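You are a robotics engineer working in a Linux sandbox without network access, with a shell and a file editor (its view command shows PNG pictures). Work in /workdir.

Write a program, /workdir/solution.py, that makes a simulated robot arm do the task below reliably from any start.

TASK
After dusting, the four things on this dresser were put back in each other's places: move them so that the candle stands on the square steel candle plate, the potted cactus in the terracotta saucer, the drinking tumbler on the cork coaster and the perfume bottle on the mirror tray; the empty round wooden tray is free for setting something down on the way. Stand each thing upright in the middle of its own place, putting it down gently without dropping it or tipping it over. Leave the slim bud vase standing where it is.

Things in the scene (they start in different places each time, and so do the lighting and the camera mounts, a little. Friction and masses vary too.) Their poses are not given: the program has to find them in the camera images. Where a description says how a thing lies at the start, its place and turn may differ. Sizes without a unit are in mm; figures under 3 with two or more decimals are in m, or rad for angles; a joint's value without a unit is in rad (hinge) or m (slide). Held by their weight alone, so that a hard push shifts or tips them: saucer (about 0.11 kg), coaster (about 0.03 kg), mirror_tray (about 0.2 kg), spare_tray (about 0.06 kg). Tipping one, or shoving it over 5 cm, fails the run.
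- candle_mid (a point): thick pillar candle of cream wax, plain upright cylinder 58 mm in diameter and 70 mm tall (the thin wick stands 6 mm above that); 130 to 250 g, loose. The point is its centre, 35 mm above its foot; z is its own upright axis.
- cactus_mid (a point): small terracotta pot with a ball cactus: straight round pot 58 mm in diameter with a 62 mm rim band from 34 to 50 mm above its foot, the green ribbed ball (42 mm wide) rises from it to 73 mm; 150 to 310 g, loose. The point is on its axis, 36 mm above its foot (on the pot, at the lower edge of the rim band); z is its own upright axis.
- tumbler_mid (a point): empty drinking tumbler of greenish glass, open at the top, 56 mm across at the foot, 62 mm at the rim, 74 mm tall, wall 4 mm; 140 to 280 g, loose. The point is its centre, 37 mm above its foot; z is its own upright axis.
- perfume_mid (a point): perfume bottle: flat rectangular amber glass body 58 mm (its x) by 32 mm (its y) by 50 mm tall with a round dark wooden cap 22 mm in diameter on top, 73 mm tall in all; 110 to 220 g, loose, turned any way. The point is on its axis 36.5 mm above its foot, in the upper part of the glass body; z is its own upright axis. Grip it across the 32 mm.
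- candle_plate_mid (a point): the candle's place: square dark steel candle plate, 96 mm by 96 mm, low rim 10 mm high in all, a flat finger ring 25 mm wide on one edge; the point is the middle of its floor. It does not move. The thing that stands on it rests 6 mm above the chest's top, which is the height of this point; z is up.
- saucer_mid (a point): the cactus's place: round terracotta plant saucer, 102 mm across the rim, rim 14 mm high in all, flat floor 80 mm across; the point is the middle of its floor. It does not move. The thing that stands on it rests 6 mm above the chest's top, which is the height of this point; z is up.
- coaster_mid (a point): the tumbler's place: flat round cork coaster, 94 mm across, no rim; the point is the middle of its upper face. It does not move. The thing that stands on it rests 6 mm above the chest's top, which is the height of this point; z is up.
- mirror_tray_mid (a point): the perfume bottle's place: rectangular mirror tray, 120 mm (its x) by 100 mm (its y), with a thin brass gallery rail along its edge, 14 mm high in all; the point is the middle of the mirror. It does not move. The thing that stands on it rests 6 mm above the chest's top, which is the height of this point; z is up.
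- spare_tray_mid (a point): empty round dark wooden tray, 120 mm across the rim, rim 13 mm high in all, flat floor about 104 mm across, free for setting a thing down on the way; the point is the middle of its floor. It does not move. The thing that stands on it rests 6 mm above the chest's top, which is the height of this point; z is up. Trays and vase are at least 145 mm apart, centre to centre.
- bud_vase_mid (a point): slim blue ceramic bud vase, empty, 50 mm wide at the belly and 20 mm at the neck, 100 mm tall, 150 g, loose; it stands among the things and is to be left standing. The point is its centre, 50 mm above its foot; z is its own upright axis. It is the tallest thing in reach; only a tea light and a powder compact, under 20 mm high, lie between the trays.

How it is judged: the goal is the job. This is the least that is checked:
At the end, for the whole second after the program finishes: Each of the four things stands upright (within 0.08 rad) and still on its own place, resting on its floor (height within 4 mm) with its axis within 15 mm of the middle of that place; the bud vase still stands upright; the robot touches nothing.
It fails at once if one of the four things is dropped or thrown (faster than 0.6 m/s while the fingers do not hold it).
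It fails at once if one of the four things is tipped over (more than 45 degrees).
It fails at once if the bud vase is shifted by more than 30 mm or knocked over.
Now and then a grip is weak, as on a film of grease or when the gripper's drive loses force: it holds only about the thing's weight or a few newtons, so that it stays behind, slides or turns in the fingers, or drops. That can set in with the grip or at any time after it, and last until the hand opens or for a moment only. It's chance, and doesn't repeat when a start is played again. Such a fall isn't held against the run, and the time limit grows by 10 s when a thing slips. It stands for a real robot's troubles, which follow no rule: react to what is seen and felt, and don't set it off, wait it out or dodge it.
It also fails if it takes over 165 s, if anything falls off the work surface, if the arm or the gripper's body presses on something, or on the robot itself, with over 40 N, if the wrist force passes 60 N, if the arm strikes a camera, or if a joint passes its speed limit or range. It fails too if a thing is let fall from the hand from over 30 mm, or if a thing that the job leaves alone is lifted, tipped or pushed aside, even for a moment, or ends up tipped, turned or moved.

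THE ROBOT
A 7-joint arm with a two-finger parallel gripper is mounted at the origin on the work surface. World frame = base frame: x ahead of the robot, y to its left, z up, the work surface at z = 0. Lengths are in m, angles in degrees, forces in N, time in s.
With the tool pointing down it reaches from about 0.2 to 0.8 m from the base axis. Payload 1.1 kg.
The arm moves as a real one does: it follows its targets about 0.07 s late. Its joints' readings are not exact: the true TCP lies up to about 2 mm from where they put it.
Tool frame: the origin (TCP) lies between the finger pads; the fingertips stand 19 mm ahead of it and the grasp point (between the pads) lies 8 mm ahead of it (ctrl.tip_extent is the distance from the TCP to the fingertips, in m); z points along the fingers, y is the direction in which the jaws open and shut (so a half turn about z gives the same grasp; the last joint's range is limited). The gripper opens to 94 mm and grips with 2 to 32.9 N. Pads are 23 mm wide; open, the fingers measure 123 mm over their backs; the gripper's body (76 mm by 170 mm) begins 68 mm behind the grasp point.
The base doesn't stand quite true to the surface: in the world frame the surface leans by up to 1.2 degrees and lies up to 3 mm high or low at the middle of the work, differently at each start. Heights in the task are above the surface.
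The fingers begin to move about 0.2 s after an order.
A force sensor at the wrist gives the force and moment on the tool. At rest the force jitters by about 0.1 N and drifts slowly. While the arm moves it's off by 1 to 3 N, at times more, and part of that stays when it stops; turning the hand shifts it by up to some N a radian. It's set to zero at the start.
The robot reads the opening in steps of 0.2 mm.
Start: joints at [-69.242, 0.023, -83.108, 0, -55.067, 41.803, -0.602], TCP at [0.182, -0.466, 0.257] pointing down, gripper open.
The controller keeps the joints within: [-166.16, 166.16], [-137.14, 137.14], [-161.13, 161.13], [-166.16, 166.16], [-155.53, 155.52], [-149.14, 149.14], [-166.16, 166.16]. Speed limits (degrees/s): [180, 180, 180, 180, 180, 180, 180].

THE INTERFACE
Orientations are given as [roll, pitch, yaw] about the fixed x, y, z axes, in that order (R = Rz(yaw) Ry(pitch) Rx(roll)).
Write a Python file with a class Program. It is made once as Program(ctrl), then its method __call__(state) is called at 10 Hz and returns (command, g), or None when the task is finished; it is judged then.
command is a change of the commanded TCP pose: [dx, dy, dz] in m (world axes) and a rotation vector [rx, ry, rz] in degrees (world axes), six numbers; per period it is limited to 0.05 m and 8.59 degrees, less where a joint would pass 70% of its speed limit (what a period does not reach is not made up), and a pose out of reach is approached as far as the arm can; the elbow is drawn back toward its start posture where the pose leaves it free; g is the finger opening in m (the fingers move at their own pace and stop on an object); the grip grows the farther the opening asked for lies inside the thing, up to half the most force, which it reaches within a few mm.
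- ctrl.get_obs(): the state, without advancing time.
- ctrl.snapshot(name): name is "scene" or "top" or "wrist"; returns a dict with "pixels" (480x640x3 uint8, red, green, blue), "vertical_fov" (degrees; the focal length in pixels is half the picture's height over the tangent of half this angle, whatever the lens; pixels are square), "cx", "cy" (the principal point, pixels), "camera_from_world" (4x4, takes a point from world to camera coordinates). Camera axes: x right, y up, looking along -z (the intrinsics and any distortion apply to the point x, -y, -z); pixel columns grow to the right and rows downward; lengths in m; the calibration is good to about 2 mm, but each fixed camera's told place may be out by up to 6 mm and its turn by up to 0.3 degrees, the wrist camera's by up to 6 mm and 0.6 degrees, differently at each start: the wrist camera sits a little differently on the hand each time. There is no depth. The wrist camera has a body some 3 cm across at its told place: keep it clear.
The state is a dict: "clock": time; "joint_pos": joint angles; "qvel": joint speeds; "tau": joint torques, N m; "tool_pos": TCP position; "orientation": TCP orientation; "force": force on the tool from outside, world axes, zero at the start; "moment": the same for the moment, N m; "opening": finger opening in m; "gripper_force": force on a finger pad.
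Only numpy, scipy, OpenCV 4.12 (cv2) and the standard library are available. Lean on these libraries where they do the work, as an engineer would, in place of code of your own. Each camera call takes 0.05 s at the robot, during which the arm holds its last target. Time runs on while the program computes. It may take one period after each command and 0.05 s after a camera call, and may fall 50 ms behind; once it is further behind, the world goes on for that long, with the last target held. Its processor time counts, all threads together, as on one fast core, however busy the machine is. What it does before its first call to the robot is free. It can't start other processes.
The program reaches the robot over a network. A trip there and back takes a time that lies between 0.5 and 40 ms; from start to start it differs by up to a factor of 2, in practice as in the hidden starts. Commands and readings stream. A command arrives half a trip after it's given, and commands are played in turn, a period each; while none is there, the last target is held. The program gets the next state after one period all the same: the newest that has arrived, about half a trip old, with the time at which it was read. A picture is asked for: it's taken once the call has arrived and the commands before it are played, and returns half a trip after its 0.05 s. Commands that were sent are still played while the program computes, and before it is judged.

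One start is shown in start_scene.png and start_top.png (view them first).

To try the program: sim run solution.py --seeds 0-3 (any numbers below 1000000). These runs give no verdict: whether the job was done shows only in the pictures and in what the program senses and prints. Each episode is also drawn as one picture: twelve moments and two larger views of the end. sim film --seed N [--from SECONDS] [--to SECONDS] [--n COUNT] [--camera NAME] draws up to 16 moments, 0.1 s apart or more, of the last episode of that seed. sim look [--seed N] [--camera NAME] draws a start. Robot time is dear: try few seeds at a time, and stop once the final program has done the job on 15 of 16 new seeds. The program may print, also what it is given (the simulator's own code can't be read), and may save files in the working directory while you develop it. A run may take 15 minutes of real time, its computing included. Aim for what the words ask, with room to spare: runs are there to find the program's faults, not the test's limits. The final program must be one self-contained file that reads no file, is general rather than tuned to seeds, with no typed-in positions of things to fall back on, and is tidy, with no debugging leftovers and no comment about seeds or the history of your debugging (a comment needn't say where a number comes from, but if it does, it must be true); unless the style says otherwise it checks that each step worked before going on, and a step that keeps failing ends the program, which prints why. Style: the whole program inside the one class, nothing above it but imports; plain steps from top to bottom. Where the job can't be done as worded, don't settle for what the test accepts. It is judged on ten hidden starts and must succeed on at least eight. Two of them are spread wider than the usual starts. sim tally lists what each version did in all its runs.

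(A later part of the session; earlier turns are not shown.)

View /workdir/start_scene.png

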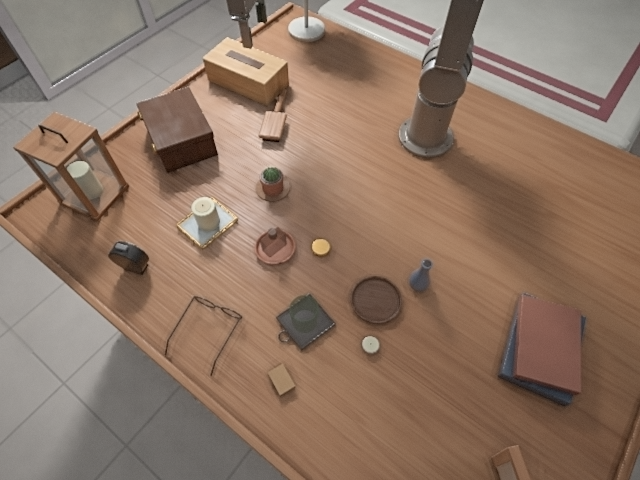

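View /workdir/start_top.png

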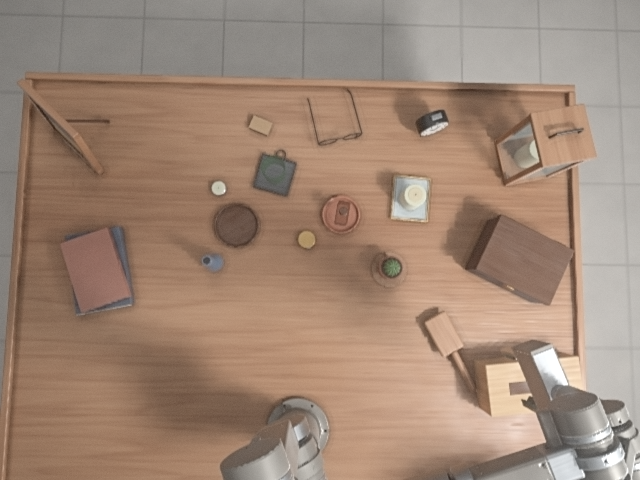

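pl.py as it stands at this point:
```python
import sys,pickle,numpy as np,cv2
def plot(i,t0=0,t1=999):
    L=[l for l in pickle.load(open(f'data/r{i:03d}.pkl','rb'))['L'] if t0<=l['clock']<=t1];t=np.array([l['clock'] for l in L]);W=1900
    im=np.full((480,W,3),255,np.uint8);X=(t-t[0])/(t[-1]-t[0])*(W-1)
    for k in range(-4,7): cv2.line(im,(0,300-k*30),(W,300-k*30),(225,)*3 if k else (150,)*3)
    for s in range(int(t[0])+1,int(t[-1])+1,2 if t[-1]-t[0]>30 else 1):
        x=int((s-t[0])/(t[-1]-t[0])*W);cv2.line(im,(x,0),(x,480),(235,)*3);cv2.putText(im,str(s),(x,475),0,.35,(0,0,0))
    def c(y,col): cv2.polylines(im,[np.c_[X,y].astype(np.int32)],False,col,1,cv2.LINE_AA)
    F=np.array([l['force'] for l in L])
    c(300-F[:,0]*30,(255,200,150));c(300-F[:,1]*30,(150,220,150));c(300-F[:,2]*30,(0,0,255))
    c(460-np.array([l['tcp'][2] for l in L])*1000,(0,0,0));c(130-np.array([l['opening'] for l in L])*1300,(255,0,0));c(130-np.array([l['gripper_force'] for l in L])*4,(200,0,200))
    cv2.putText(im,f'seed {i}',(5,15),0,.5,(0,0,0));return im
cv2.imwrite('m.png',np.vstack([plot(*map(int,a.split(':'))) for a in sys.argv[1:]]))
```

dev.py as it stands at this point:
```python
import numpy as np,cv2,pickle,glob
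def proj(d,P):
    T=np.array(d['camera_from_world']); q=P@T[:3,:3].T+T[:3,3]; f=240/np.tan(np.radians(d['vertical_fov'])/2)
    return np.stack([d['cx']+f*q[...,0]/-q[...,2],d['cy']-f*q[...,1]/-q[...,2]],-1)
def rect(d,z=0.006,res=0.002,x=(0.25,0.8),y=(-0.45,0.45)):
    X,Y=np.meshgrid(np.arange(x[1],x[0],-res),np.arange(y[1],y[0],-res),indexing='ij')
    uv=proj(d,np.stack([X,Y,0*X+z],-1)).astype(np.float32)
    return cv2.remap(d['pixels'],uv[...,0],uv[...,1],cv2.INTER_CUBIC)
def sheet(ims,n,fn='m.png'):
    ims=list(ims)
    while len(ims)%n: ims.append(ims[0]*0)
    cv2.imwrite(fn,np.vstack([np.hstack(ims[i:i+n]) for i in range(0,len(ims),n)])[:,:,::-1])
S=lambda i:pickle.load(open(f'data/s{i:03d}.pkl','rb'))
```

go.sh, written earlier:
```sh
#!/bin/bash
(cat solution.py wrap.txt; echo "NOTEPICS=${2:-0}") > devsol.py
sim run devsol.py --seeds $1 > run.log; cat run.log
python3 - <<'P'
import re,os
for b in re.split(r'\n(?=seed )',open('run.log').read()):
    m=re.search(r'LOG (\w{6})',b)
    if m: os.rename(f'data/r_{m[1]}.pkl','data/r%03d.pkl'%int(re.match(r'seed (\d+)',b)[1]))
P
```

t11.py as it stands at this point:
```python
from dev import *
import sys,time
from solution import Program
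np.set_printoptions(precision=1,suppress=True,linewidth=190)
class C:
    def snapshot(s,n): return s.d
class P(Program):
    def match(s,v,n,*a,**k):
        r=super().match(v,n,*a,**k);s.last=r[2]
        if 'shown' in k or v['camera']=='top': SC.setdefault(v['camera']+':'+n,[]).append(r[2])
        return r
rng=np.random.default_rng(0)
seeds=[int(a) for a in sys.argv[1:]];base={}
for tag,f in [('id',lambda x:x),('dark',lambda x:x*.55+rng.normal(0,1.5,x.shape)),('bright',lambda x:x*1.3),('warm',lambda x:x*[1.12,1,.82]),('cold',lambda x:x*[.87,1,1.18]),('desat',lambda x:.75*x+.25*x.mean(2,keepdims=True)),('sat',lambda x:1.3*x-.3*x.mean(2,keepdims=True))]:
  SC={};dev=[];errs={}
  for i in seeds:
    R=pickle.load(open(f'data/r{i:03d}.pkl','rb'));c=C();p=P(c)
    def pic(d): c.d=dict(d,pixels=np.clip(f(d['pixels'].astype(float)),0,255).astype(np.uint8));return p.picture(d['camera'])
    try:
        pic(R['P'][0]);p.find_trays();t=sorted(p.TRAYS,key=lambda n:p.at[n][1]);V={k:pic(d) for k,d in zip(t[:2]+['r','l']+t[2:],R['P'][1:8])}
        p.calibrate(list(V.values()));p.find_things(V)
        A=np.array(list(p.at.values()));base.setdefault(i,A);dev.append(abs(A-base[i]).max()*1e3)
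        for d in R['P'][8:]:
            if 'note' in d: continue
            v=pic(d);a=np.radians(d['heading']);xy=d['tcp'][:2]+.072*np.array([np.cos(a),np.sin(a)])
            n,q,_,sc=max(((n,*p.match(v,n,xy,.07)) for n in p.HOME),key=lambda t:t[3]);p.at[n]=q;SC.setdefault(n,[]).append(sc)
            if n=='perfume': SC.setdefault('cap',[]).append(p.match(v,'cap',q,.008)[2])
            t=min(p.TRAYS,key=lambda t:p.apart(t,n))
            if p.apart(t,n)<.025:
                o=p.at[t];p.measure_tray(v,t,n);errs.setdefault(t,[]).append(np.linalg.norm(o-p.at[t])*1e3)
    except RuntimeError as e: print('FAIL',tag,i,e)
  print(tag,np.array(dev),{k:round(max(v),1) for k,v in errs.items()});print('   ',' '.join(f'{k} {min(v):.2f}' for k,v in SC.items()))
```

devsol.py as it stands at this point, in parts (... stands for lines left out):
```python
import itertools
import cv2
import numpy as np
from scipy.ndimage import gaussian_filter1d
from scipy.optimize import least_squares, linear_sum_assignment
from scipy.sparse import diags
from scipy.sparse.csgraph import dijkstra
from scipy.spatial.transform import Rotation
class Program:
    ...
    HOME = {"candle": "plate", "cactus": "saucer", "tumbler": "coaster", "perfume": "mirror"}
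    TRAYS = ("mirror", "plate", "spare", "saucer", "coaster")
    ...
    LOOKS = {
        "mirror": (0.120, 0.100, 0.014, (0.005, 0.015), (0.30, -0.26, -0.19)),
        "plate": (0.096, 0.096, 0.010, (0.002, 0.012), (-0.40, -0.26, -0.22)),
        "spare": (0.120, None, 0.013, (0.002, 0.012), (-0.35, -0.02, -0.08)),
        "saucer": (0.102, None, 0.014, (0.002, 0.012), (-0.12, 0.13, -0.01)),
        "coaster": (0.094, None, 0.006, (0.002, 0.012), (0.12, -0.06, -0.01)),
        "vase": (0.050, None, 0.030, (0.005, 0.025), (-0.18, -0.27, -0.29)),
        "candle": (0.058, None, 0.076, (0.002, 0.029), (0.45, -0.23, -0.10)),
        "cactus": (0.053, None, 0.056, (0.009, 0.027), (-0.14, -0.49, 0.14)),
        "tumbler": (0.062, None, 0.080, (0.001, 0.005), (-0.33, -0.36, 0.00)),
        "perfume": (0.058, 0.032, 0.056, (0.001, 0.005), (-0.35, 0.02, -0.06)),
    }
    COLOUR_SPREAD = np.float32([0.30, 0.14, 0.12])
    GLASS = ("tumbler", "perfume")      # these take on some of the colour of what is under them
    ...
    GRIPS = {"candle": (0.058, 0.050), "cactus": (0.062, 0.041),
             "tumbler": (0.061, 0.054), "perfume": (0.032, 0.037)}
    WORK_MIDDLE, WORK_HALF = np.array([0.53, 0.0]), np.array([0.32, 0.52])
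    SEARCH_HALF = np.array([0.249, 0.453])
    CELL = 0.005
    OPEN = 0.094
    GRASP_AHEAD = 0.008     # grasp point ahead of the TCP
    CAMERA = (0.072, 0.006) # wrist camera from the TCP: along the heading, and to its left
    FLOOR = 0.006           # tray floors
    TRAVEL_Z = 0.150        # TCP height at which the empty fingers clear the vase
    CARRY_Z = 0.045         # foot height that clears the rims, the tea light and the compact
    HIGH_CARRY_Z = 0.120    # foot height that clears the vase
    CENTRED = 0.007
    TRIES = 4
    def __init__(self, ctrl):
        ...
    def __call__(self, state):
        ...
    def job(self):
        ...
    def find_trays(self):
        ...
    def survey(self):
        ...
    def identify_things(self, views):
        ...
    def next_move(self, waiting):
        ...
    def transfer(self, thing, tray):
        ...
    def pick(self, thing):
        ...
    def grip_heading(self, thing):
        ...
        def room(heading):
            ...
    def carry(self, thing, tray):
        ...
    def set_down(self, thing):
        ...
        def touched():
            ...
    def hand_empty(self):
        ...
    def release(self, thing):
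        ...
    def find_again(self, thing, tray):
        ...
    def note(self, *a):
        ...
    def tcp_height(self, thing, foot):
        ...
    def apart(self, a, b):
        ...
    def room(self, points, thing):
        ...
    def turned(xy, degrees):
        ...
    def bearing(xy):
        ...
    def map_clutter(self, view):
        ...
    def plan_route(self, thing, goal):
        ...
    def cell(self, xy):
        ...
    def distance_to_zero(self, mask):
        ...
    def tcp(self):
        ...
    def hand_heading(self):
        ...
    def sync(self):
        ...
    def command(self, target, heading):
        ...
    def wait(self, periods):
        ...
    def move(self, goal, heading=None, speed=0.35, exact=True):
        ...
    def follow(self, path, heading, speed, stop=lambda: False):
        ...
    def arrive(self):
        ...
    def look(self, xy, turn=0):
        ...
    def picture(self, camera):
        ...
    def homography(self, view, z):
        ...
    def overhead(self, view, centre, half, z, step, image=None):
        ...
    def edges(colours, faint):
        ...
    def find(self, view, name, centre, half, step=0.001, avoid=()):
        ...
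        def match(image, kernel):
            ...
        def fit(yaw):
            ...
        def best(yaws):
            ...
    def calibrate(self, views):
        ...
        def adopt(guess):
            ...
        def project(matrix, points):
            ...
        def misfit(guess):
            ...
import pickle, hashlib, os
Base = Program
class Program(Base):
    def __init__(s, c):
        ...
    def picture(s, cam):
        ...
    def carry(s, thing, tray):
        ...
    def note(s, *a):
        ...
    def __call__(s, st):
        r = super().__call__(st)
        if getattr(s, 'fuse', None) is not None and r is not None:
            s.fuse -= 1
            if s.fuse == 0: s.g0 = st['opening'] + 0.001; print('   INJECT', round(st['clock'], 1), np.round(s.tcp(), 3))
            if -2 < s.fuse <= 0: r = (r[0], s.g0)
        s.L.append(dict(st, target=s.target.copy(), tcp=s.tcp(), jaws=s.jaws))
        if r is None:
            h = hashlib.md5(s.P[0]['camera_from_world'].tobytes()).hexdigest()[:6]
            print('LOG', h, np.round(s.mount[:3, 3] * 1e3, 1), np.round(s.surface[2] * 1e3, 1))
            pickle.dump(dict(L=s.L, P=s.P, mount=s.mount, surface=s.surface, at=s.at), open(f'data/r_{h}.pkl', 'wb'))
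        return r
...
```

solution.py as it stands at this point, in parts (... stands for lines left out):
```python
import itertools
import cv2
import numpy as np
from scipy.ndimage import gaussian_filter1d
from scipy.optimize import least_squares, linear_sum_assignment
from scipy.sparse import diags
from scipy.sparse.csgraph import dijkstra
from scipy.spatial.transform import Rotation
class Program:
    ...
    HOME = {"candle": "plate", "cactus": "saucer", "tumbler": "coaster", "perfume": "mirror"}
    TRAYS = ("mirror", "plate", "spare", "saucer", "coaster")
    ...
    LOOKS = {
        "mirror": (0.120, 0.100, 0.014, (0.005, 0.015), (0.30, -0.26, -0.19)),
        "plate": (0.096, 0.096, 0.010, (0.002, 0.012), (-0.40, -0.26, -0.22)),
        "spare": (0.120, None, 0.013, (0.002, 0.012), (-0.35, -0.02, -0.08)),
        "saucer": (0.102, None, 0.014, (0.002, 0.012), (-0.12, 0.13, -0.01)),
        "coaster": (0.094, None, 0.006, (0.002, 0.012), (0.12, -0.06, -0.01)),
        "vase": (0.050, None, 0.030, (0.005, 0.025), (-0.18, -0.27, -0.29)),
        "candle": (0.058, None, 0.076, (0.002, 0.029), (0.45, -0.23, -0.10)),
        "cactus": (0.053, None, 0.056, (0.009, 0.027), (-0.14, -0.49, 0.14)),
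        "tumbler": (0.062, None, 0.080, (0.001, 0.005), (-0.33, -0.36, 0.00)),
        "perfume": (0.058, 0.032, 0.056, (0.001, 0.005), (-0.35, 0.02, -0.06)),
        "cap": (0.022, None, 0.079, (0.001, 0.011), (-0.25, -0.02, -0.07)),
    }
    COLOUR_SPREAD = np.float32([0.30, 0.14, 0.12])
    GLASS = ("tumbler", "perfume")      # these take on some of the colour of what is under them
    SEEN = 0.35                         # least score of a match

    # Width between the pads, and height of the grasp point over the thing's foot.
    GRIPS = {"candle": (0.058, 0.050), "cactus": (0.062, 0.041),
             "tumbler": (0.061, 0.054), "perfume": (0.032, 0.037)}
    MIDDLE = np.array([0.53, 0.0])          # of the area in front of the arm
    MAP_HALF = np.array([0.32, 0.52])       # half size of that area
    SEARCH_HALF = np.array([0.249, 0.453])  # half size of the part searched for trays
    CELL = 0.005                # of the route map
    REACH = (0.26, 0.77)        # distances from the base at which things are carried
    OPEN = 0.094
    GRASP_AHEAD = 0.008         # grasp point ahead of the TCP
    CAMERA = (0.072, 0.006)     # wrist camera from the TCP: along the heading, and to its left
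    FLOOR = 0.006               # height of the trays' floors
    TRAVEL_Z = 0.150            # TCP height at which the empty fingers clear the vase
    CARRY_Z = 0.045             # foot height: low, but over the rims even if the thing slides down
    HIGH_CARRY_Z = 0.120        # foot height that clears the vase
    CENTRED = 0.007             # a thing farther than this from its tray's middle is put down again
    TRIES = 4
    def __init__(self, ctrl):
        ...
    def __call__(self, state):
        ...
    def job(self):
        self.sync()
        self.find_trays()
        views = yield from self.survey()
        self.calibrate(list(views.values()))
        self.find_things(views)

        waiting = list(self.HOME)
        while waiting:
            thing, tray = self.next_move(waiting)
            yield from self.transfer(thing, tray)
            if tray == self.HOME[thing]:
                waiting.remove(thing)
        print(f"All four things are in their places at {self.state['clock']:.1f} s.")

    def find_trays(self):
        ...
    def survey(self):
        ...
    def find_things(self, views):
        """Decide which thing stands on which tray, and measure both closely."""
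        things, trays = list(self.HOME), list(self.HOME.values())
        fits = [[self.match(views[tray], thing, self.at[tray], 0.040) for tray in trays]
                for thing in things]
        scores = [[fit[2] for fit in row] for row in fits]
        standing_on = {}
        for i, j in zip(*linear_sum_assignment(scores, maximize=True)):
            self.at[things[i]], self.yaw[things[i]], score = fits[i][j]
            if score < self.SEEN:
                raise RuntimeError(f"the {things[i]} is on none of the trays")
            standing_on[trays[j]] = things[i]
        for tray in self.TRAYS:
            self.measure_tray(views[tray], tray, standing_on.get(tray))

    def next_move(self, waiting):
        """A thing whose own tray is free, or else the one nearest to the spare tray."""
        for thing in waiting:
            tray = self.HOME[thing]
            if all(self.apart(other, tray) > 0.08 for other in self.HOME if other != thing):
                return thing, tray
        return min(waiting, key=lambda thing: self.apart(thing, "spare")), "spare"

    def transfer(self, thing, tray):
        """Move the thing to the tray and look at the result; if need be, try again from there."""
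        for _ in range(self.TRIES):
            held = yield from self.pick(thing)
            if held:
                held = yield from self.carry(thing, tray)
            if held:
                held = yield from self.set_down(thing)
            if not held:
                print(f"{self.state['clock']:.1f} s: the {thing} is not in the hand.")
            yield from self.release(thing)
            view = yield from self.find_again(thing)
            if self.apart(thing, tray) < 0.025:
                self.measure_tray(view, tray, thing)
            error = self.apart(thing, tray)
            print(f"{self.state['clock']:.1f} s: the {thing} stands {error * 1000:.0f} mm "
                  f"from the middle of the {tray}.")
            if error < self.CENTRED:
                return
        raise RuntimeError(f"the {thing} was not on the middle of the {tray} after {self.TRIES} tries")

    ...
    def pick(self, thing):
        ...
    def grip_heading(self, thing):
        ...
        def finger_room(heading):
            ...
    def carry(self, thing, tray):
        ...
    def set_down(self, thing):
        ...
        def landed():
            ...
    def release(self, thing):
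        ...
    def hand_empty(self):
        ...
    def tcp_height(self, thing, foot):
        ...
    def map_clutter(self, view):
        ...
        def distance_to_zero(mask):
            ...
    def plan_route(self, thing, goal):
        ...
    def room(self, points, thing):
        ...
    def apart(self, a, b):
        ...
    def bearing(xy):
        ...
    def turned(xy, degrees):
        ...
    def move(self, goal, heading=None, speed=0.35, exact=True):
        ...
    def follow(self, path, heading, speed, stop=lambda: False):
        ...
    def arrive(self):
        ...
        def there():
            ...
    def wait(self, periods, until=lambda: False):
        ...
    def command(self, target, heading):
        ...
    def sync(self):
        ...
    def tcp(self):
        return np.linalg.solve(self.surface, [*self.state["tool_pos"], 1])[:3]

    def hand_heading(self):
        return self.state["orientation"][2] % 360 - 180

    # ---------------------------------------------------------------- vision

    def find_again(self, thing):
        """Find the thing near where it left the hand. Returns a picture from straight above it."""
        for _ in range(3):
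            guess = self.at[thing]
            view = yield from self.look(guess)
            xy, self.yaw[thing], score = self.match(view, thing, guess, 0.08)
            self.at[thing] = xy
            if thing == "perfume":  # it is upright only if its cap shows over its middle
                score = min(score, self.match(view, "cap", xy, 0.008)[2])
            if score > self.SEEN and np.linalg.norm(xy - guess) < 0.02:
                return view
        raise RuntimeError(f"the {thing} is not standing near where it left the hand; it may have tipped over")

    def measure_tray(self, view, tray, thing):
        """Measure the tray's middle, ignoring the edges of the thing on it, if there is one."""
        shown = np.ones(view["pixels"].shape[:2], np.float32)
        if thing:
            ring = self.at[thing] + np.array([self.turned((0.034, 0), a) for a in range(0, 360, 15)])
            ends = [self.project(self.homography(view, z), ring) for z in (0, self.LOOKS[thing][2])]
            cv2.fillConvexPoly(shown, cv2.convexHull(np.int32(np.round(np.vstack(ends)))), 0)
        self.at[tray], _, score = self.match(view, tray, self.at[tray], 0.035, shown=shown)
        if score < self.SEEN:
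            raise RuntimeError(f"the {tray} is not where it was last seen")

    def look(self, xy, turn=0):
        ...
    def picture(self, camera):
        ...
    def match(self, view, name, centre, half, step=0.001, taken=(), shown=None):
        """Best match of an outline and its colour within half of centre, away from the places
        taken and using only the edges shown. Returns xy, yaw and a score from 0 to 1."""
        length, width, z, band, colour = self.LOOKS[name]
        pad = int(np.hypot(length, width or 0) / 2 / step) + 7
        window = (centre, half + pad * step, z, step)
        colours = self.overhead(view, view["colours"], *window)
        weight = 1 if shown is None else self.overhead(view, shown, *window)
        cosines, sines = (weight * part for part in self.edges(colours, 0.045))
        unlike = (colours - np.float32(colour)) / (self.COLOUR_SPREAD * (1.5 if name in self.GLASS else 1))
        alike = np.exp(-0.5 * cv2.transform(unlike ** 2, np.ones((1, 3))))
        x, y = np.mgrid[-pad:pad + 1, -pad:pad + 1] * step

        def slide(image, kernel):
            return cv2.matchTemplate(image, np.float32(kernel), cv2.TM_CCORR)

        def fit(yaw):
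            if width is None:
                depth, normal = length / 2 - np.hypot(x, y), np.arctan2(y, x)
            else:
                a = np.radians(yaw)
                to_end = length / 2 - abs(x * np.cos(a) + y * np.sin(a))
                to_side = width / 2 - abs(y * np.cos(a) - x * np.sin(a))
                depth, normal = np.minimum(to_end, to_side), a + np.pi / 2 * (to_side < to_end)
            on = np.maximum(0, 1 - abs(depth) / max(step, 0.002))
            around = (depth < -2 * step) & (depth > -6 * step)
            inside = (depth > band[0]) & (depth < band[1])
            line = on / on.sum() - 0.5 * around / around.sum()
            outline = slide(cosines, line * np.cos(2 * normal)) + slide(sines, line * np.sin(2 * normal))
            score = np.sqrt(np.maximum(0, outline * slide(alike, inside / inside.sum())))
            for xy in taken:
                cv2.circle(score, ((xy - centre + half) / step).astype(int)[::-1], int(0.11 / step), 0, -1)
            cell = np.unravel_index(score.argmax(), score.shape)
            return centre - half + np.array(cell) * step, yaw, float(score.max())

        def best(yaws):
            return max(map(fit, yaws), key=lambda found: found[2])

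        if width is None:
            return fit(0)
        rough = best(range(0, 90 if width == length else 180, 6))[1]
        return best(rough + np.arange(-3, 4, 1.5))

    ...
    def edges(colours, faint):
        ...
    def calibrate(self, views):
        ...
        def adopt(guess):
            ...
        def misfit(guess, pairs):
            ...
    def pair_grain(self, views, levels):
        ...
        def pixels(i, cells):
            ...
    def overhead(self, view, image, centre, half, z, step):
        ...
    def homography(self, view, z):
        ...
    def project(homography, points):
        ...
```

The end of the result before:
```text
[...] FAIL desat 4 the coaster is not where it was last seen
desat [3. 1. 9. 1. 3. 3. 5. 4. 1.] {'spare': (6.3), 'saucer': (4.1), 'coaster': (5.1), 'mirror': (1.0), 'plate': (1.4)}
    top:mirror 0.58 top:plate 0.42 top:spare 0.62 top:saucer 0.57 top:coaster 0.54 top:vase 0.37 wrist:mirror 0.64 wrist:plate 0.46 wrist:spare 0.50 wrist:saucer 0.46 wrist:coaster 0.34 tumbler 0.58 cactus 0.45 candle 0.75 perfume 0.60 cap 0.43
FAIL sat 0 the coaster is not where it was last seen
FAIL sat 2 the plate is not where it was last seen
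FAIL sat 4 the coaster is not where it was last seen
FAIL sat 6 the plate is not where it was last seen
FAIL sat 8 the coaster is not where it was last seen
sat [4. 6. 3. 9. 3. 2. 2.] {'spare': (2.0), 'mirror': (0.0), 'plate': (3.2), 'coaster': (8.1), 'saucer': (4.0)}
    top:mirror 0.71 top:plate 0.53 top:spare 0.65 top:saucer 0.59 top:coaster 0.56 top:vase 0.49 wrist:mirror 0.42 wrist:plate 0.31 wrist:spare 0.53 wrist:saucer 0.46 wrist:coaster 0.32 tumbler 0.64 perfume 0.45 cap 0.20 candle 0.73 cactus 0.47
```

```bash
cd /workdir; python3 - <<'E'
s=open('solution.py').read()
def sub(a,b,new):
    global s
    i=s.index(a);j=s.index(b,i);s=s[:i]+new+s[j:]
def rep(a,b):
    global s
    assert a in s,a
    s=s.replace(a,b)
rep("""        self.find_things(views)
""","""        self.find_things(views)
        self.measure_tray(views["spare"], "spare")
""")
rep("""            yield from self.transfer(thing, tray)
            if tray == self.HOME[thing]:
                waiting.remove(thing)
""","""            if tray != "spare":
                self.measure_tray((yield from self.look(self.at[tray])), tray)
                waiting.remove(thing)
            yield from self.transfer(thing, tray)
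""")
sub('        """Decide which thing','    def next_move','''        """Decide which thing stands on which tray, and measure where."""
        things, trays = list(self.HOME), list(self.HOME.values())
        fits = [[self.match(views[tray], thing, self.at[tray], 0.040) for tray in trays]
                for thing in things]
        scores = [[fit[2] for fit in row] for row in fits]
        for i, j in zip(*linear_sum_assignment(scores, maximize=True)):
            self.at[things[i]], self.yaw[things[i]], score = fits[i][j]
            if score < self.SEEN:
                raise RuntimeError(f"the {things[i]} is on none of the trays")

''')
rep("""            if self.apart(thing, tray) < 0.025:
                self.measure_tray(view, tray, thing)
""","""            if self.apart(thing, tray) < 0.025:
                self.check_tray(view, tray, thing)
""")
sub('    def measure_tray','    def look','''    def measure_tray(self, view, tray):
        """Measure the middle of an empty tray."""
        self.at[tray], _, score = self.match(view, tray, self.at[tray], 0.040)
        if score < self.SEEN:
            raise RuntimeError(f"the {tray} is not where the top camera showed it")

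    def check_tray(self, view, tray, thing):
        """See whether the tray has been shifted. The thing hides part of it, so this is rough."""
        ring = self.at[thing] + np.array([self.turned((0.034, 0), a) for a in range(0, 360, 15)])
        ends = [self.project(self.homography(view, z), ring) for z in (0, self.LOOKS[thing][2])]
        shown = np.ones(view["pixels"].shape[:2], np.float32)
        cv2.fillConvexPoly(shown, cv2.convexHull(np.int32(np.round(np.vstack(ends)))), 0)
        xy, _, score = self.match(view, tray, self.at[tray], 0.030, shown=shown)
        if score > self.SEEN and np.linalg.norm(xy - self.at[tray]) > 0.008:
            print(f"The {tray} has been shifted.")
            self.at[tray] = xy

''')
rep("""        unlike = (colours - np.float32(colour)) / (self.COLOUR_SPREAD * (1.5 if name in self.GLASS else 1))
        alike = np.exp(-0.5 * cv2.transform(unlike ** 2, np.ones((1, 3))))
""","""        spread = self.COLOUR_SPREAD * (1.5 if name in self.GLASS else 1) + 0.2 * abs(np.float32(colour))
        alike = np.exp(-0.5 * cv2.transform(((colours - np.float32(colour)) / spread) ** 2, np.ones((1, 3))))
""")
rep("[0.30, 0.14, 0.12]","[0.28, 0.12, 0.10]")
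open('solution.py','w').write(s)
t=open('t11.py').read().replace("p.measure_tray(v,t,n);errs.setdefault(t,[]).append(np.linalg.norm(o-p.at[t])*1e3)","p.check_tray(v,t,n)").replace("p.find_things(V)\n","p.find_things(V);p.at.update({k:R['at'][k] for k in p.TRAYS})\n")
t=t.replace("if n=='perfume': SC","if n=='perfume' and tag=='id': print(i,np.round(p.overhead(v,v['colours'],q,.005,.079,.001).mean((0,1))*100),p.match(v,'cap',q,.008)[2],p.match(v,'cap',q+p.turned((.02,0),_),.004)[2],p.match(v,'cap',q+p.turned((0,.016),_),.004)[2])\n            if n=='perfume': SC")
open('t11.py','w').write(t)
E
python3 t11.py 0 1 2 3 4 5 6 7 8 9 | sed 's/np.float64//g'
```

```text
0 [-32.  -5. -12.] 0.6912097930908203 0.2310883104801178 0.09030035883188248
1 [-19. -19. -17.] 0.30309709906578064 0.26167598366737366 0.05158156156539917
2 [-17.  -3. -14.] 0.6913269758224487 0.3686928451061249 0.09314916282892227
2 [-22.  -4. -14.] 0.7342085838317871 0.2725628614425659 0.20940148830413818
2 [-19.  -5. -15.] 0.5665683746337891 0.3364759385585785 0.055101554840803146
3 [-16.  -2. -11.] 0.6739569902420044 0.3110126852989197 0.04078688099980354
4 [-17.  -7. -13.] 0.5909907221794128 0.3163863718509674 0.046890754252672195
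5 [-32.  -3. -10.] 0.6747501492500305 0.3301999866962433 0.21515275537967682
5 [-27.  -2. -10.] 0.7551676034927368 0.2700624167919159 0.09397578984498978
6 [-17.  -7. -14.] 0.7281972169876099 0.31732121109962463 0.22278596460819244
6 [-22.  -6. -14.] 0.6219227313995361 0.30445078015327454 0.04925457388162613
7 [-8.  0. -7.] 0.7190113663673401 0.25381210446357727 0.19064824283123016
7 [-23.   2.  -6.] 0.7030268311500549 0.31732845306396484 0.09809280931949615
8 [-27.   1.  -9.] 0.7379329204559326 0.20608215034008026 0.283183753490448
8 [-18.   1.  -8.] 0.762489914894104 0.3181401193141937 0.25691720843315125
8 [-28.   2.  -8.] 0.7250809073448181 0.2090156376361847 0.24360871315002441
8 [-29.   2.  -8.] 0.6970035433769226 0.28293660283088684 0.0584196075797081
9 [-20.   3.  -7.] 0.8079344034194946 0.24048271775245667 0.24308063089847565
9 [-20.   2.  -7.] 0.7715433239936829 0.2799791097640991 0.22415173053741455
9 [-23.   1. -10.] 0.7482858896255493 0.3271769881248474 0.32498979568481445
9 [-22.   1.  -8.] 0.7639001607894897 0.3609505295753479 0.1720452457666397
9 [-23.   1.  -8.] 0.7829428315162659 0.2698625922203064 0.1927059143781662
9 [ -9.  -8. -15.] 0.47402146458625793 0.2989896833896637 0.0
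id [0. 0. 0. 0. 0. 0. 0. 0. 0. 0.] {}
    top:mirror 0.71 top:plate 0.59 top:spare 0.65 top:saucer 0.59 top:coaster 0.56 top:vase 0.54 tumbler 0.67 wrist:spare 0.55 cactus 0.59 wrist:saucer 0.52 wrist:coaster 0.35 candle 0.79 perfume 0.58 cap 0.30 wrist:mirror 0.68 wrist:plate 0.58
dark [3. 0. 1. 3. 3. 0. 3. 1. 2. 0.] {}
    top:mirror 0.70 top:plate 0.57 top:spare 0.56 top:saucer 0.55 top:coaster 0.48 top:vase 0.54 tumbler 0.66 wrist:spare 0.46 cactus 0.60 wrist:saucer 0.46 wrist:coaster 0.32 candle 0.80 perfume 0.49 cap 0.30 wrist:mirror 0.69 wrist:plate 0.57
bright [1. 1. 9. 4. 0. 1. 0. 0. 3. 1.] {}
    top:mirror 0.71 top:plate 0.58 top:spare 0.64 top:saucer 0.59 top:coaster 0.55 top:vase 0.55 tumbler 0.67 wrist:spare 0.54 cactus 0.57 wrist:saucer 0.51 wrist:coaster 0.35 candle 0.58 perfume 0.57 cap 0.30 wrist:mirror 0.68 wrist:plate 0.56
warm [0. 0. 0. 0. 3. 0. 1. 5. 1. 0.] {}
    top:mirror 0.71 top:plate 0.60 top:spare 0.66 top:saucer 0.59 top:coaster 0.55 top:vase 0.54 tumbler 0.67 wrist:spare 0.56 cactus 0.60 wrist:saucer 0.53 wrist:coaster 0.35 candle 0.79 perfume 0.58 cap 0.30 wrist:mirror 0.69 wrist:plate 0.57
cold [0. 0. 0. 0. 1. 0. 3. 0. 3. 1.] {}
    top:mirror 0.72 top:plate 0.58 top:spare 0.62 top:saucer 0.59 top:coaster 0.56 top:vase 0.55 tumbler 0.66 wrist:spare 0.53 cactus 0.58 wrist:saucer 0.51 wrist:coaster 0.36 candle 0.78 perfume 0.57 cap 0.30 wrist:mirror 0.66 wrist:plate 0.59
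desat [0. 0. 2. 1. 3. 1. 1. 6. 3. 0.] {}
    top:mirror 0.63 top:plate 0.51 top:spare 0.62 top:saucer 0.58 top:coaster 0.54 top:vase 0.44 tumbler 0.62 wrist:spare 0.51 cactus 0.56 wrist:saucer 0.53 wrist:coaster 0.36 candle 0.77 perfume 0.59 cap 0.41 wrist:mirror 0.68 wrist:plate 0.52
sat [0. 3. 1. 1. 3. 3. 0. 0. 2. 1.] {}
    top:mirror 0.73 top:plate 0.60 top:spare 0.65 top:saucer 0.59 top:coaster 0.55 top:vase 0.55 tumbler 0.67 wrist:spare 0.54 cactus 0.52 wrist:saucer 0.47 wrist:coaster 0.31 candle 0.65 perfume 0.47 cap 0.17 wrist:mirror 0.46 wrist:plate 0.38
```

```bash
cd /workdir; python3 - <<'E'
s=open('solution.py').read()
def rep(a,b):
    global s
    assert a in s,a
    s=s.replace(a,b)
rep("(-0.25, -0.02, -0.07)","(-0.20, -0.05, -0.12)")
rep("self.find_again(thing)","self.find_again(thing, slipped=not held)")
rep("def find_again(self, thing)","def find_again(self, thing, slipped)")
rep("""if thing == "perfume":  # it is""","""if slipped and thing == "perfume":  # it is""")
open('solution.py','w').write(s)
t=open('t11.py').read().replace("dev.append(abs(A-base[i]).max()*1e3)","dev.append(abs(A-base[i]).max()*1e3);dev[-1]>2.5 and print('    ',tag,i,list(p.at)[abs(A-base[i]).max(1).argmax()],round(dev[-1]))").replace("and tag=='id'","and 0")
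open('t11.py','w').write(t)
E
python3 t11.py 0 1 2 3 4 5 6 7 8 9 | sed 's/np.float64//g' | cut -c1-250
cat > wrap.txt <<'E'

import pickle, hashlib
Base = Program
class Program(Base):
    def __init__(s, c):
        super().__init__(c); s.L = []; s.P = []; s.S = []
    def picture(s, cam):
        v = super().picture(cam)
        s.P.append(dict({k: x for k, x in v.items() if k != 'colours'}, t=s.state['clock'], tcp=s.tcp(), heading=s.heading))
        return v
    def plan_route(s, *a):
        r = super().plan_route(*a)
        if not r[1]: print('   HIGH')
        return r
    def sync(s):
        if s.target is not None: print('   RESYNC', s.state['clock'], s.target, s.tcp())
        super().sync()
    def set_down(s, thing):
        r = yield from super().set_down(thing)
        s.S.append(round(float(1e3 * (s.tcp()[2] - s.tcp_height(thing, s.FLOOR))), 1))
        return r
    def __call__(s, st):
        r = super().__call__(st)
        s.L.append(dict(st, target=s.target.copy(), tcp=s.tcp(), jaws=s.jaws))
        if r is None:
            h = hashlib.md5(s.P[0]['camera_from_world'].tobytes()).hexdigest()[:6]
            print('LOG', h, np.round(s.mount[:3, 3] * 1e3, 1), 'down', s.S)
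            pickle.dump(dict(L=s.L, P=s.P, mount=s.mount, surface=s.surface, at=s.at), open(f'data/r_{h}.pkl', 'wb'))
        return r
E
```

```bash
cd /workdir; ./go.sh 10-15 | cut -c1-150
```

```text
id [0. 0. 0. 0. 0. 0. 0. 0. 0. 0.] {}
    top:mirror 0.71 top:plate 0.59 top:spare 0.65 top:saucer 0.59 top:coaster 0.56 top:vase 0.54 tumbler 0.67 wrist:spare 0.55 cactus 0.59 wrist:saucer 0.52 wrist:coaster 0.35 candle 0.79 perfume 0.58 cap 0.42 wrist:mirror 0.68 wrist:plate 0.58
     dark 0 vase 3
     dark 3 vase 3
     dark 4 vase 3
     dark 6 vase 3
dark [3. 0. 1. 3. 3. 0. 3. 1. 2. 0.] {}
    top:mirror 0.70 top:plate 0.57 top:spare 0.56 top:saucer 0.55 top:coaster 0.48 top:vase 0.54 tumbler 0.66 wrist:spare 0.46 cactus 0.60 wrist:saucer 0.46 wrist:coaster 0.32 candle 0.80 perfume 0.49 cap 0.40 wrist:mirror 0.69 wrist:plate 0.57
     bright 2 cactus 9
     bright 3 cactus 4
     bright 8 cactus 3
bright [1. 1. 9. 4. 0. 1. 0. 0. 3. 1.] {}
    top:mirror 0.71 top:plate 0.58 top:spare 0.64 top:saucer 0.59 top:coaster 0.55 top:vase 0.55 tumbler 0.67 wrist:spare 0.54 cactus 0.57 wrist:saucer 0.51 wrist:coaster 0.35 candle 0.58 perfume 0.57 cap 0.42 wrist:mirror 0.68 wrist:plate 0.56
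     warm 4 vase 3
     warm 7 cactus 5
warm [0. 0. 0. 0. 3. 0. 1. 5. 1. 0.] {}
    top:mirror 0.71 top:plate 0.60 top:spare 0.66 top:saucer 0.59 top:coaster 0.55 top:vase 0.54 tumbler 0.67 wrist:spare 0.56 cactus 0.60 wrist:saucer 0.53 wrist:coaster 0.35 candle 0.79 perfume 0.58 cap 0.41 wrist:mirror 0.69 wrist:plate 0.57
     cold 6 vase 3
     cold 8 cactus 3
cold [0. 0. 0. 0. 1. 0. 3. 0. 3. 1.] {}
    top:mirror 0.72 top:plate 0.58 top:spare 0.62 top:saucer 0.59 top:coaster 0.56 top:vase 0.55 tumbler 0.66 wrist:spare 0.53 cactus 0.58 wrist:saucer 0.51 wrist:coaster 0.36 candle 0.78 perfume 0.57 cap 0.42 wrist:mirror 0.66 wrist:plate 0.59
     desat 4 vase 3
     desat 7 cactus 6
     desat 8 vase 3
desat [0. 0. 2. 1. 3. 1. 1. 6. 3. 0.] {}
    top:mirror 0.63 top:plate 0.51 top:spare 0.62 top:saucer 0.58 top:coaster 0.54 top:vase 0.44 tumbler 0.62 wrist:spare 0.51 cactus 0.56 wrist:saucer 0.53 wrist:coaster 0.36 candle 0.77 perfume 0.59 cap 0.49 wrist:mirror 0.68 wrist:plate 0.52
     sat 1 vase 3
     sat 4 vase 3
     sat 5 vase 3
sat [0. 3. 1. 1. 3. 3. 0. 0. 2. 1.] {}
    top:mirror 0.73 top:plate 0.60 top:spare 0.65 top:saucer 0.59 top:coaster 0.55 top:vase 0.55 tumbler 0.67 wrist:spare 0.54 cactus 0.52 wrist:saucer 0.47 wrist:coaster 0.31 candle 0.65 perfume 0.47 cap 0.21 wrist:mirror 0.46 wrist:plate 0.38
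```

```text
seed 10: ran (127.65 s, 1.23 s of it while the program computed)
  peaks (forces smoothed over 0.04 s; joint_speed as a share of its limit): {'wrist_N': 7.58, 'joint_speed': 0.43}
  printed:
    20.7 s: the cactus is not in the hand.
    22.8 s: the cactus stands 156 mm from the middle of the spare.
    34.5 s: the cactus stands 2 mm from the middle of the spare.
    50.4 s: the tumbler stands 2 mm from the middle of the coaster.
    66.7 s: the cactus stands 0 mm from the middle of the saucer.
    81.1 s: the candle stands 1 mm from the middle of the spare.
    88.5 s: the perfume is not in the hand.
    91.7 s: the perfume stands 262 mm from the middle of the mirror.
    105.0 s: the perfume stands 2 mm from the middle of the mirror.
    126.2 s: the candle stands 1 mm from the middle of the plate.
    All four things are in their places at 126.2 s.
    LOG 35c7e2 [-3.1 -3.2 -2. ] down [-0.5, 2.0, 0.0, 0.0, 2.0, -0.5]
seed 11: ran (97.67 s, 1.3 s of it while the program computed)
  peaks (forces smoothed over 0.04 s; joint_speed as a share of its limit): {'wrist_N': 7.86, 'joint_speed': 0.54}
  printed:
    27.5 s: the candle stands 1 mm from the middle of the spare.
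    47.2 s: the perfume stands 1 mm from the middle of the mirror.
    66.6 s: the cactus stands 1 mm from the middle of the saucer.
    80.4 s: the tumbler stands 2 mm from the middle of the coaster.
    96.2 s: the candle stands 1 mm from the middle of the plate.
    All four things are in their places at 96.2 s.
    LOG a5b7a0 [ 0.3 -3.7 -5.2] down [0.8, -0.3, 0.7, 0.5, 0.8]
seed 12: ran (97.2 s, 1.27 s of it while the program computed)
  peaks (forces smoothed over 0.04 s; joint_speed as a share of its limit): {'wrist_N': 8.61, 'joint_speed': 0.55}
  printed:
    26.9 s: the candle stands 1 mm from the middle of the spare.
    40.5 s: the perfume stands 1 mm from the middle of the mirror.
    54.6 s: the candle stands 1 mm from the middle of the plate.
    66.8 s: the cactus stands 1 mm from the middle of the spare.
    80.5 s: the tumbler stands 2 mm from the middle of the coaster.
    95.8 s: the cactus stands 1 mm from the middle of the saucer.
    All four things are in their places at 95.8 s.
    LOG fb1186 [-0.8  0.7  5.9] down [1.1, 7.3, -0.2, 4.3, 0.5, 1.2]
seed 13: ran (107.98 s, 1.23 s of it while the program computed)
  peaks (forces smoothed over 0.04 s; joint_speed as a share of its limit): {'wrist_N': 8.91, 'joint_speed': 0.57}
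  printed:
    26.9 s: the candle stands 1 mm from the middle of the spare.
    42.5 s: the tumbler stands 2 mm from the middle of the coaster.
    64.3 s: the candle stands 1 mm from the middle of the plate.
    78.2 s: the perfume stands 1 mm from the middle of the spare.
    92.5 s: the cactus stands 4 mm from the middle of the saucer.
    106.4 s: the perfume stands 1 mm from the middle of the mirror.
    All four things are in their places at 106.4 s.
    LOG 7915e9 [ 3.5 -2.   3.2] down [0.8, 3.5, -2.8, -0.6, 0.5, 1.5]
seed 14: ran (113.89 s, 1.25 s of it while the program computed)
  peaks (forces smoothed over 0.04 s; joint_speed as a share of its limit): {'wrist_N': 6.96, 'joint_speed': 0.42}
  printed:
    28.1 s: the perfume stands 2 mm from the middle of the spare.
    44.8 s: the cactus stands 1 mm from the middle of the saucer.
    61.2 s: the perfume stands 2 mm from the middle of the mirror.
    76.1 s: the candle stands 1 mm from the middle of the spare.
    93.2 s: the tumbler stands 2 mm from the middle of the coaster.
    112.5 s: the candle stands 1 mm from the middle of the plate.
    All four things are in their places at 112.5 s.
    LOG 502760 [ 1.4 -2.4  1.4] down [-0.0, 1.2, 0.3, -0.9, 1.1, 1.5]
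seed 15: ran (122.07 s, 1.22 s of it while the program computed)
  peaks (forces smoothed over 0.04 s; joint_speed as a share of its limit): {'wrist_N': 7.72, 'joint_speed': 0.55}
  printed:
    27.9 s: the perfume stands 2 mm from the middle of the spare.
    47.9 s: the cactus stands 4 mm from the middle of the saucer.
    70.5 s: the perfume stands 2 mm from the middle of the mirror.
    85.0 s: the tumbler stands 1 mm from the middle of the spare.
    100.9 s: the candle stands 1 mm from the middle of the plate.
    120.7 s: the tumbler stands 2 mm from the middle of the coaster.
    All four things are in their places at 120.7 s.
    LOG c66e17 [-5.3  1.   1.4] down [-0.2, 0.4, 1.4, -1.1, -1.0, 3.9]
seed 10 drawn, picture: /workdir/pics/film_47_10.png
seed 11 drawn, picture: /workdir/pics/film_47_11.png
seed 12 drawn, picture: /workdir/pics/film_47_12.png
seed 13 drawn, picture: /workdir/pics/film_47_13.png
seed 14 drawn, picture: /workdir/pics/film_47_14.png
seed 15 drawn, picture: /workdir/pics/film_47_15.png
6 run
```

```bash
cd /workdir; python3 pl.py 12:28:70 10:14:36 10:84:104; cat > t12.py <<'E'
from dev import *
from solution import Program
class C:
    def snapshot(s,n): return s.d
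V=[]
for i in range(16):
    R=pickle.load(open(f'data/r{i:03d}.pkl','rb'))
    for d in R['P'][1:]:
      if 'note' in d: continue
      for f in (1,1.3,.6):
        c=C();p=Program(c);p.mount=R['mount'];p.surface=R['surface'];c.d=dict(d,pixels=np.clip(d['pixels']*f,0,255).astype(np.uint8));v=p.picture('wrist')
        xy=d['tcp'][:2]+p.turned(p.CAMERA,d['heading']);col=p.overhead(v,v['colours'],xy,.05,.064,.001);m=col[...,1]<-.36;m&=col[...,2]>-.0;m&=col[...,0]<.3
        m=cv2.morphologyEx(np.uint8(m),cv2.MORPH_CLOSE,np.ones((5,5)))
        if 900<m.sum()<1800:
            cc,r=cv2.minEnclosingCircle(np.argwhere(m).astype(np.float32))
            if r<25: V.append((p,v,xy,xy-.05+np.array(cc)*.001))
print(len(V))
for d,b in [(.053,.009),(.053,.005),(.055,.006),(.057,.007),(.060,.009),(.062,.010),(.041,0.0)]:
    Program.LOOKS['cactus']=(d,None,.056,(b,.04),(-0.14,-0.49,0.14));r=[p.match(v,'cactus',xy,.04) for p,v,xy,g in V]
    e=np.array([np.linalg.norm(a[0]-t[3]) for a,t in zip(r,V)])*1e3
    print(d,b,np.percentile(e,[50,90,100]).round(1),min(a[2] for a in r))
E
python3 t12.py
```

View /workdir/m.png

```text
119
0.053 0.009 [2.  4.6 5.5] 0.565919041633606
0.053 0.005 [1.8 4.7 5.4] 0.5138962864875793
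0.055 0.006 [2.4 4.1 5. ] 0.5181090235710144
0.057 0.007 [2.1 3.7 4.4] 0.5212359428405762
0.06 0.009 [1.1 2.5 4.2] 0.5209084153175354
0.062 0.01 [1.  4.4 5.4] 0.4465789794921875
0.041 0.0 [1.3 2.6 3.5] 0.3757082521915436
```

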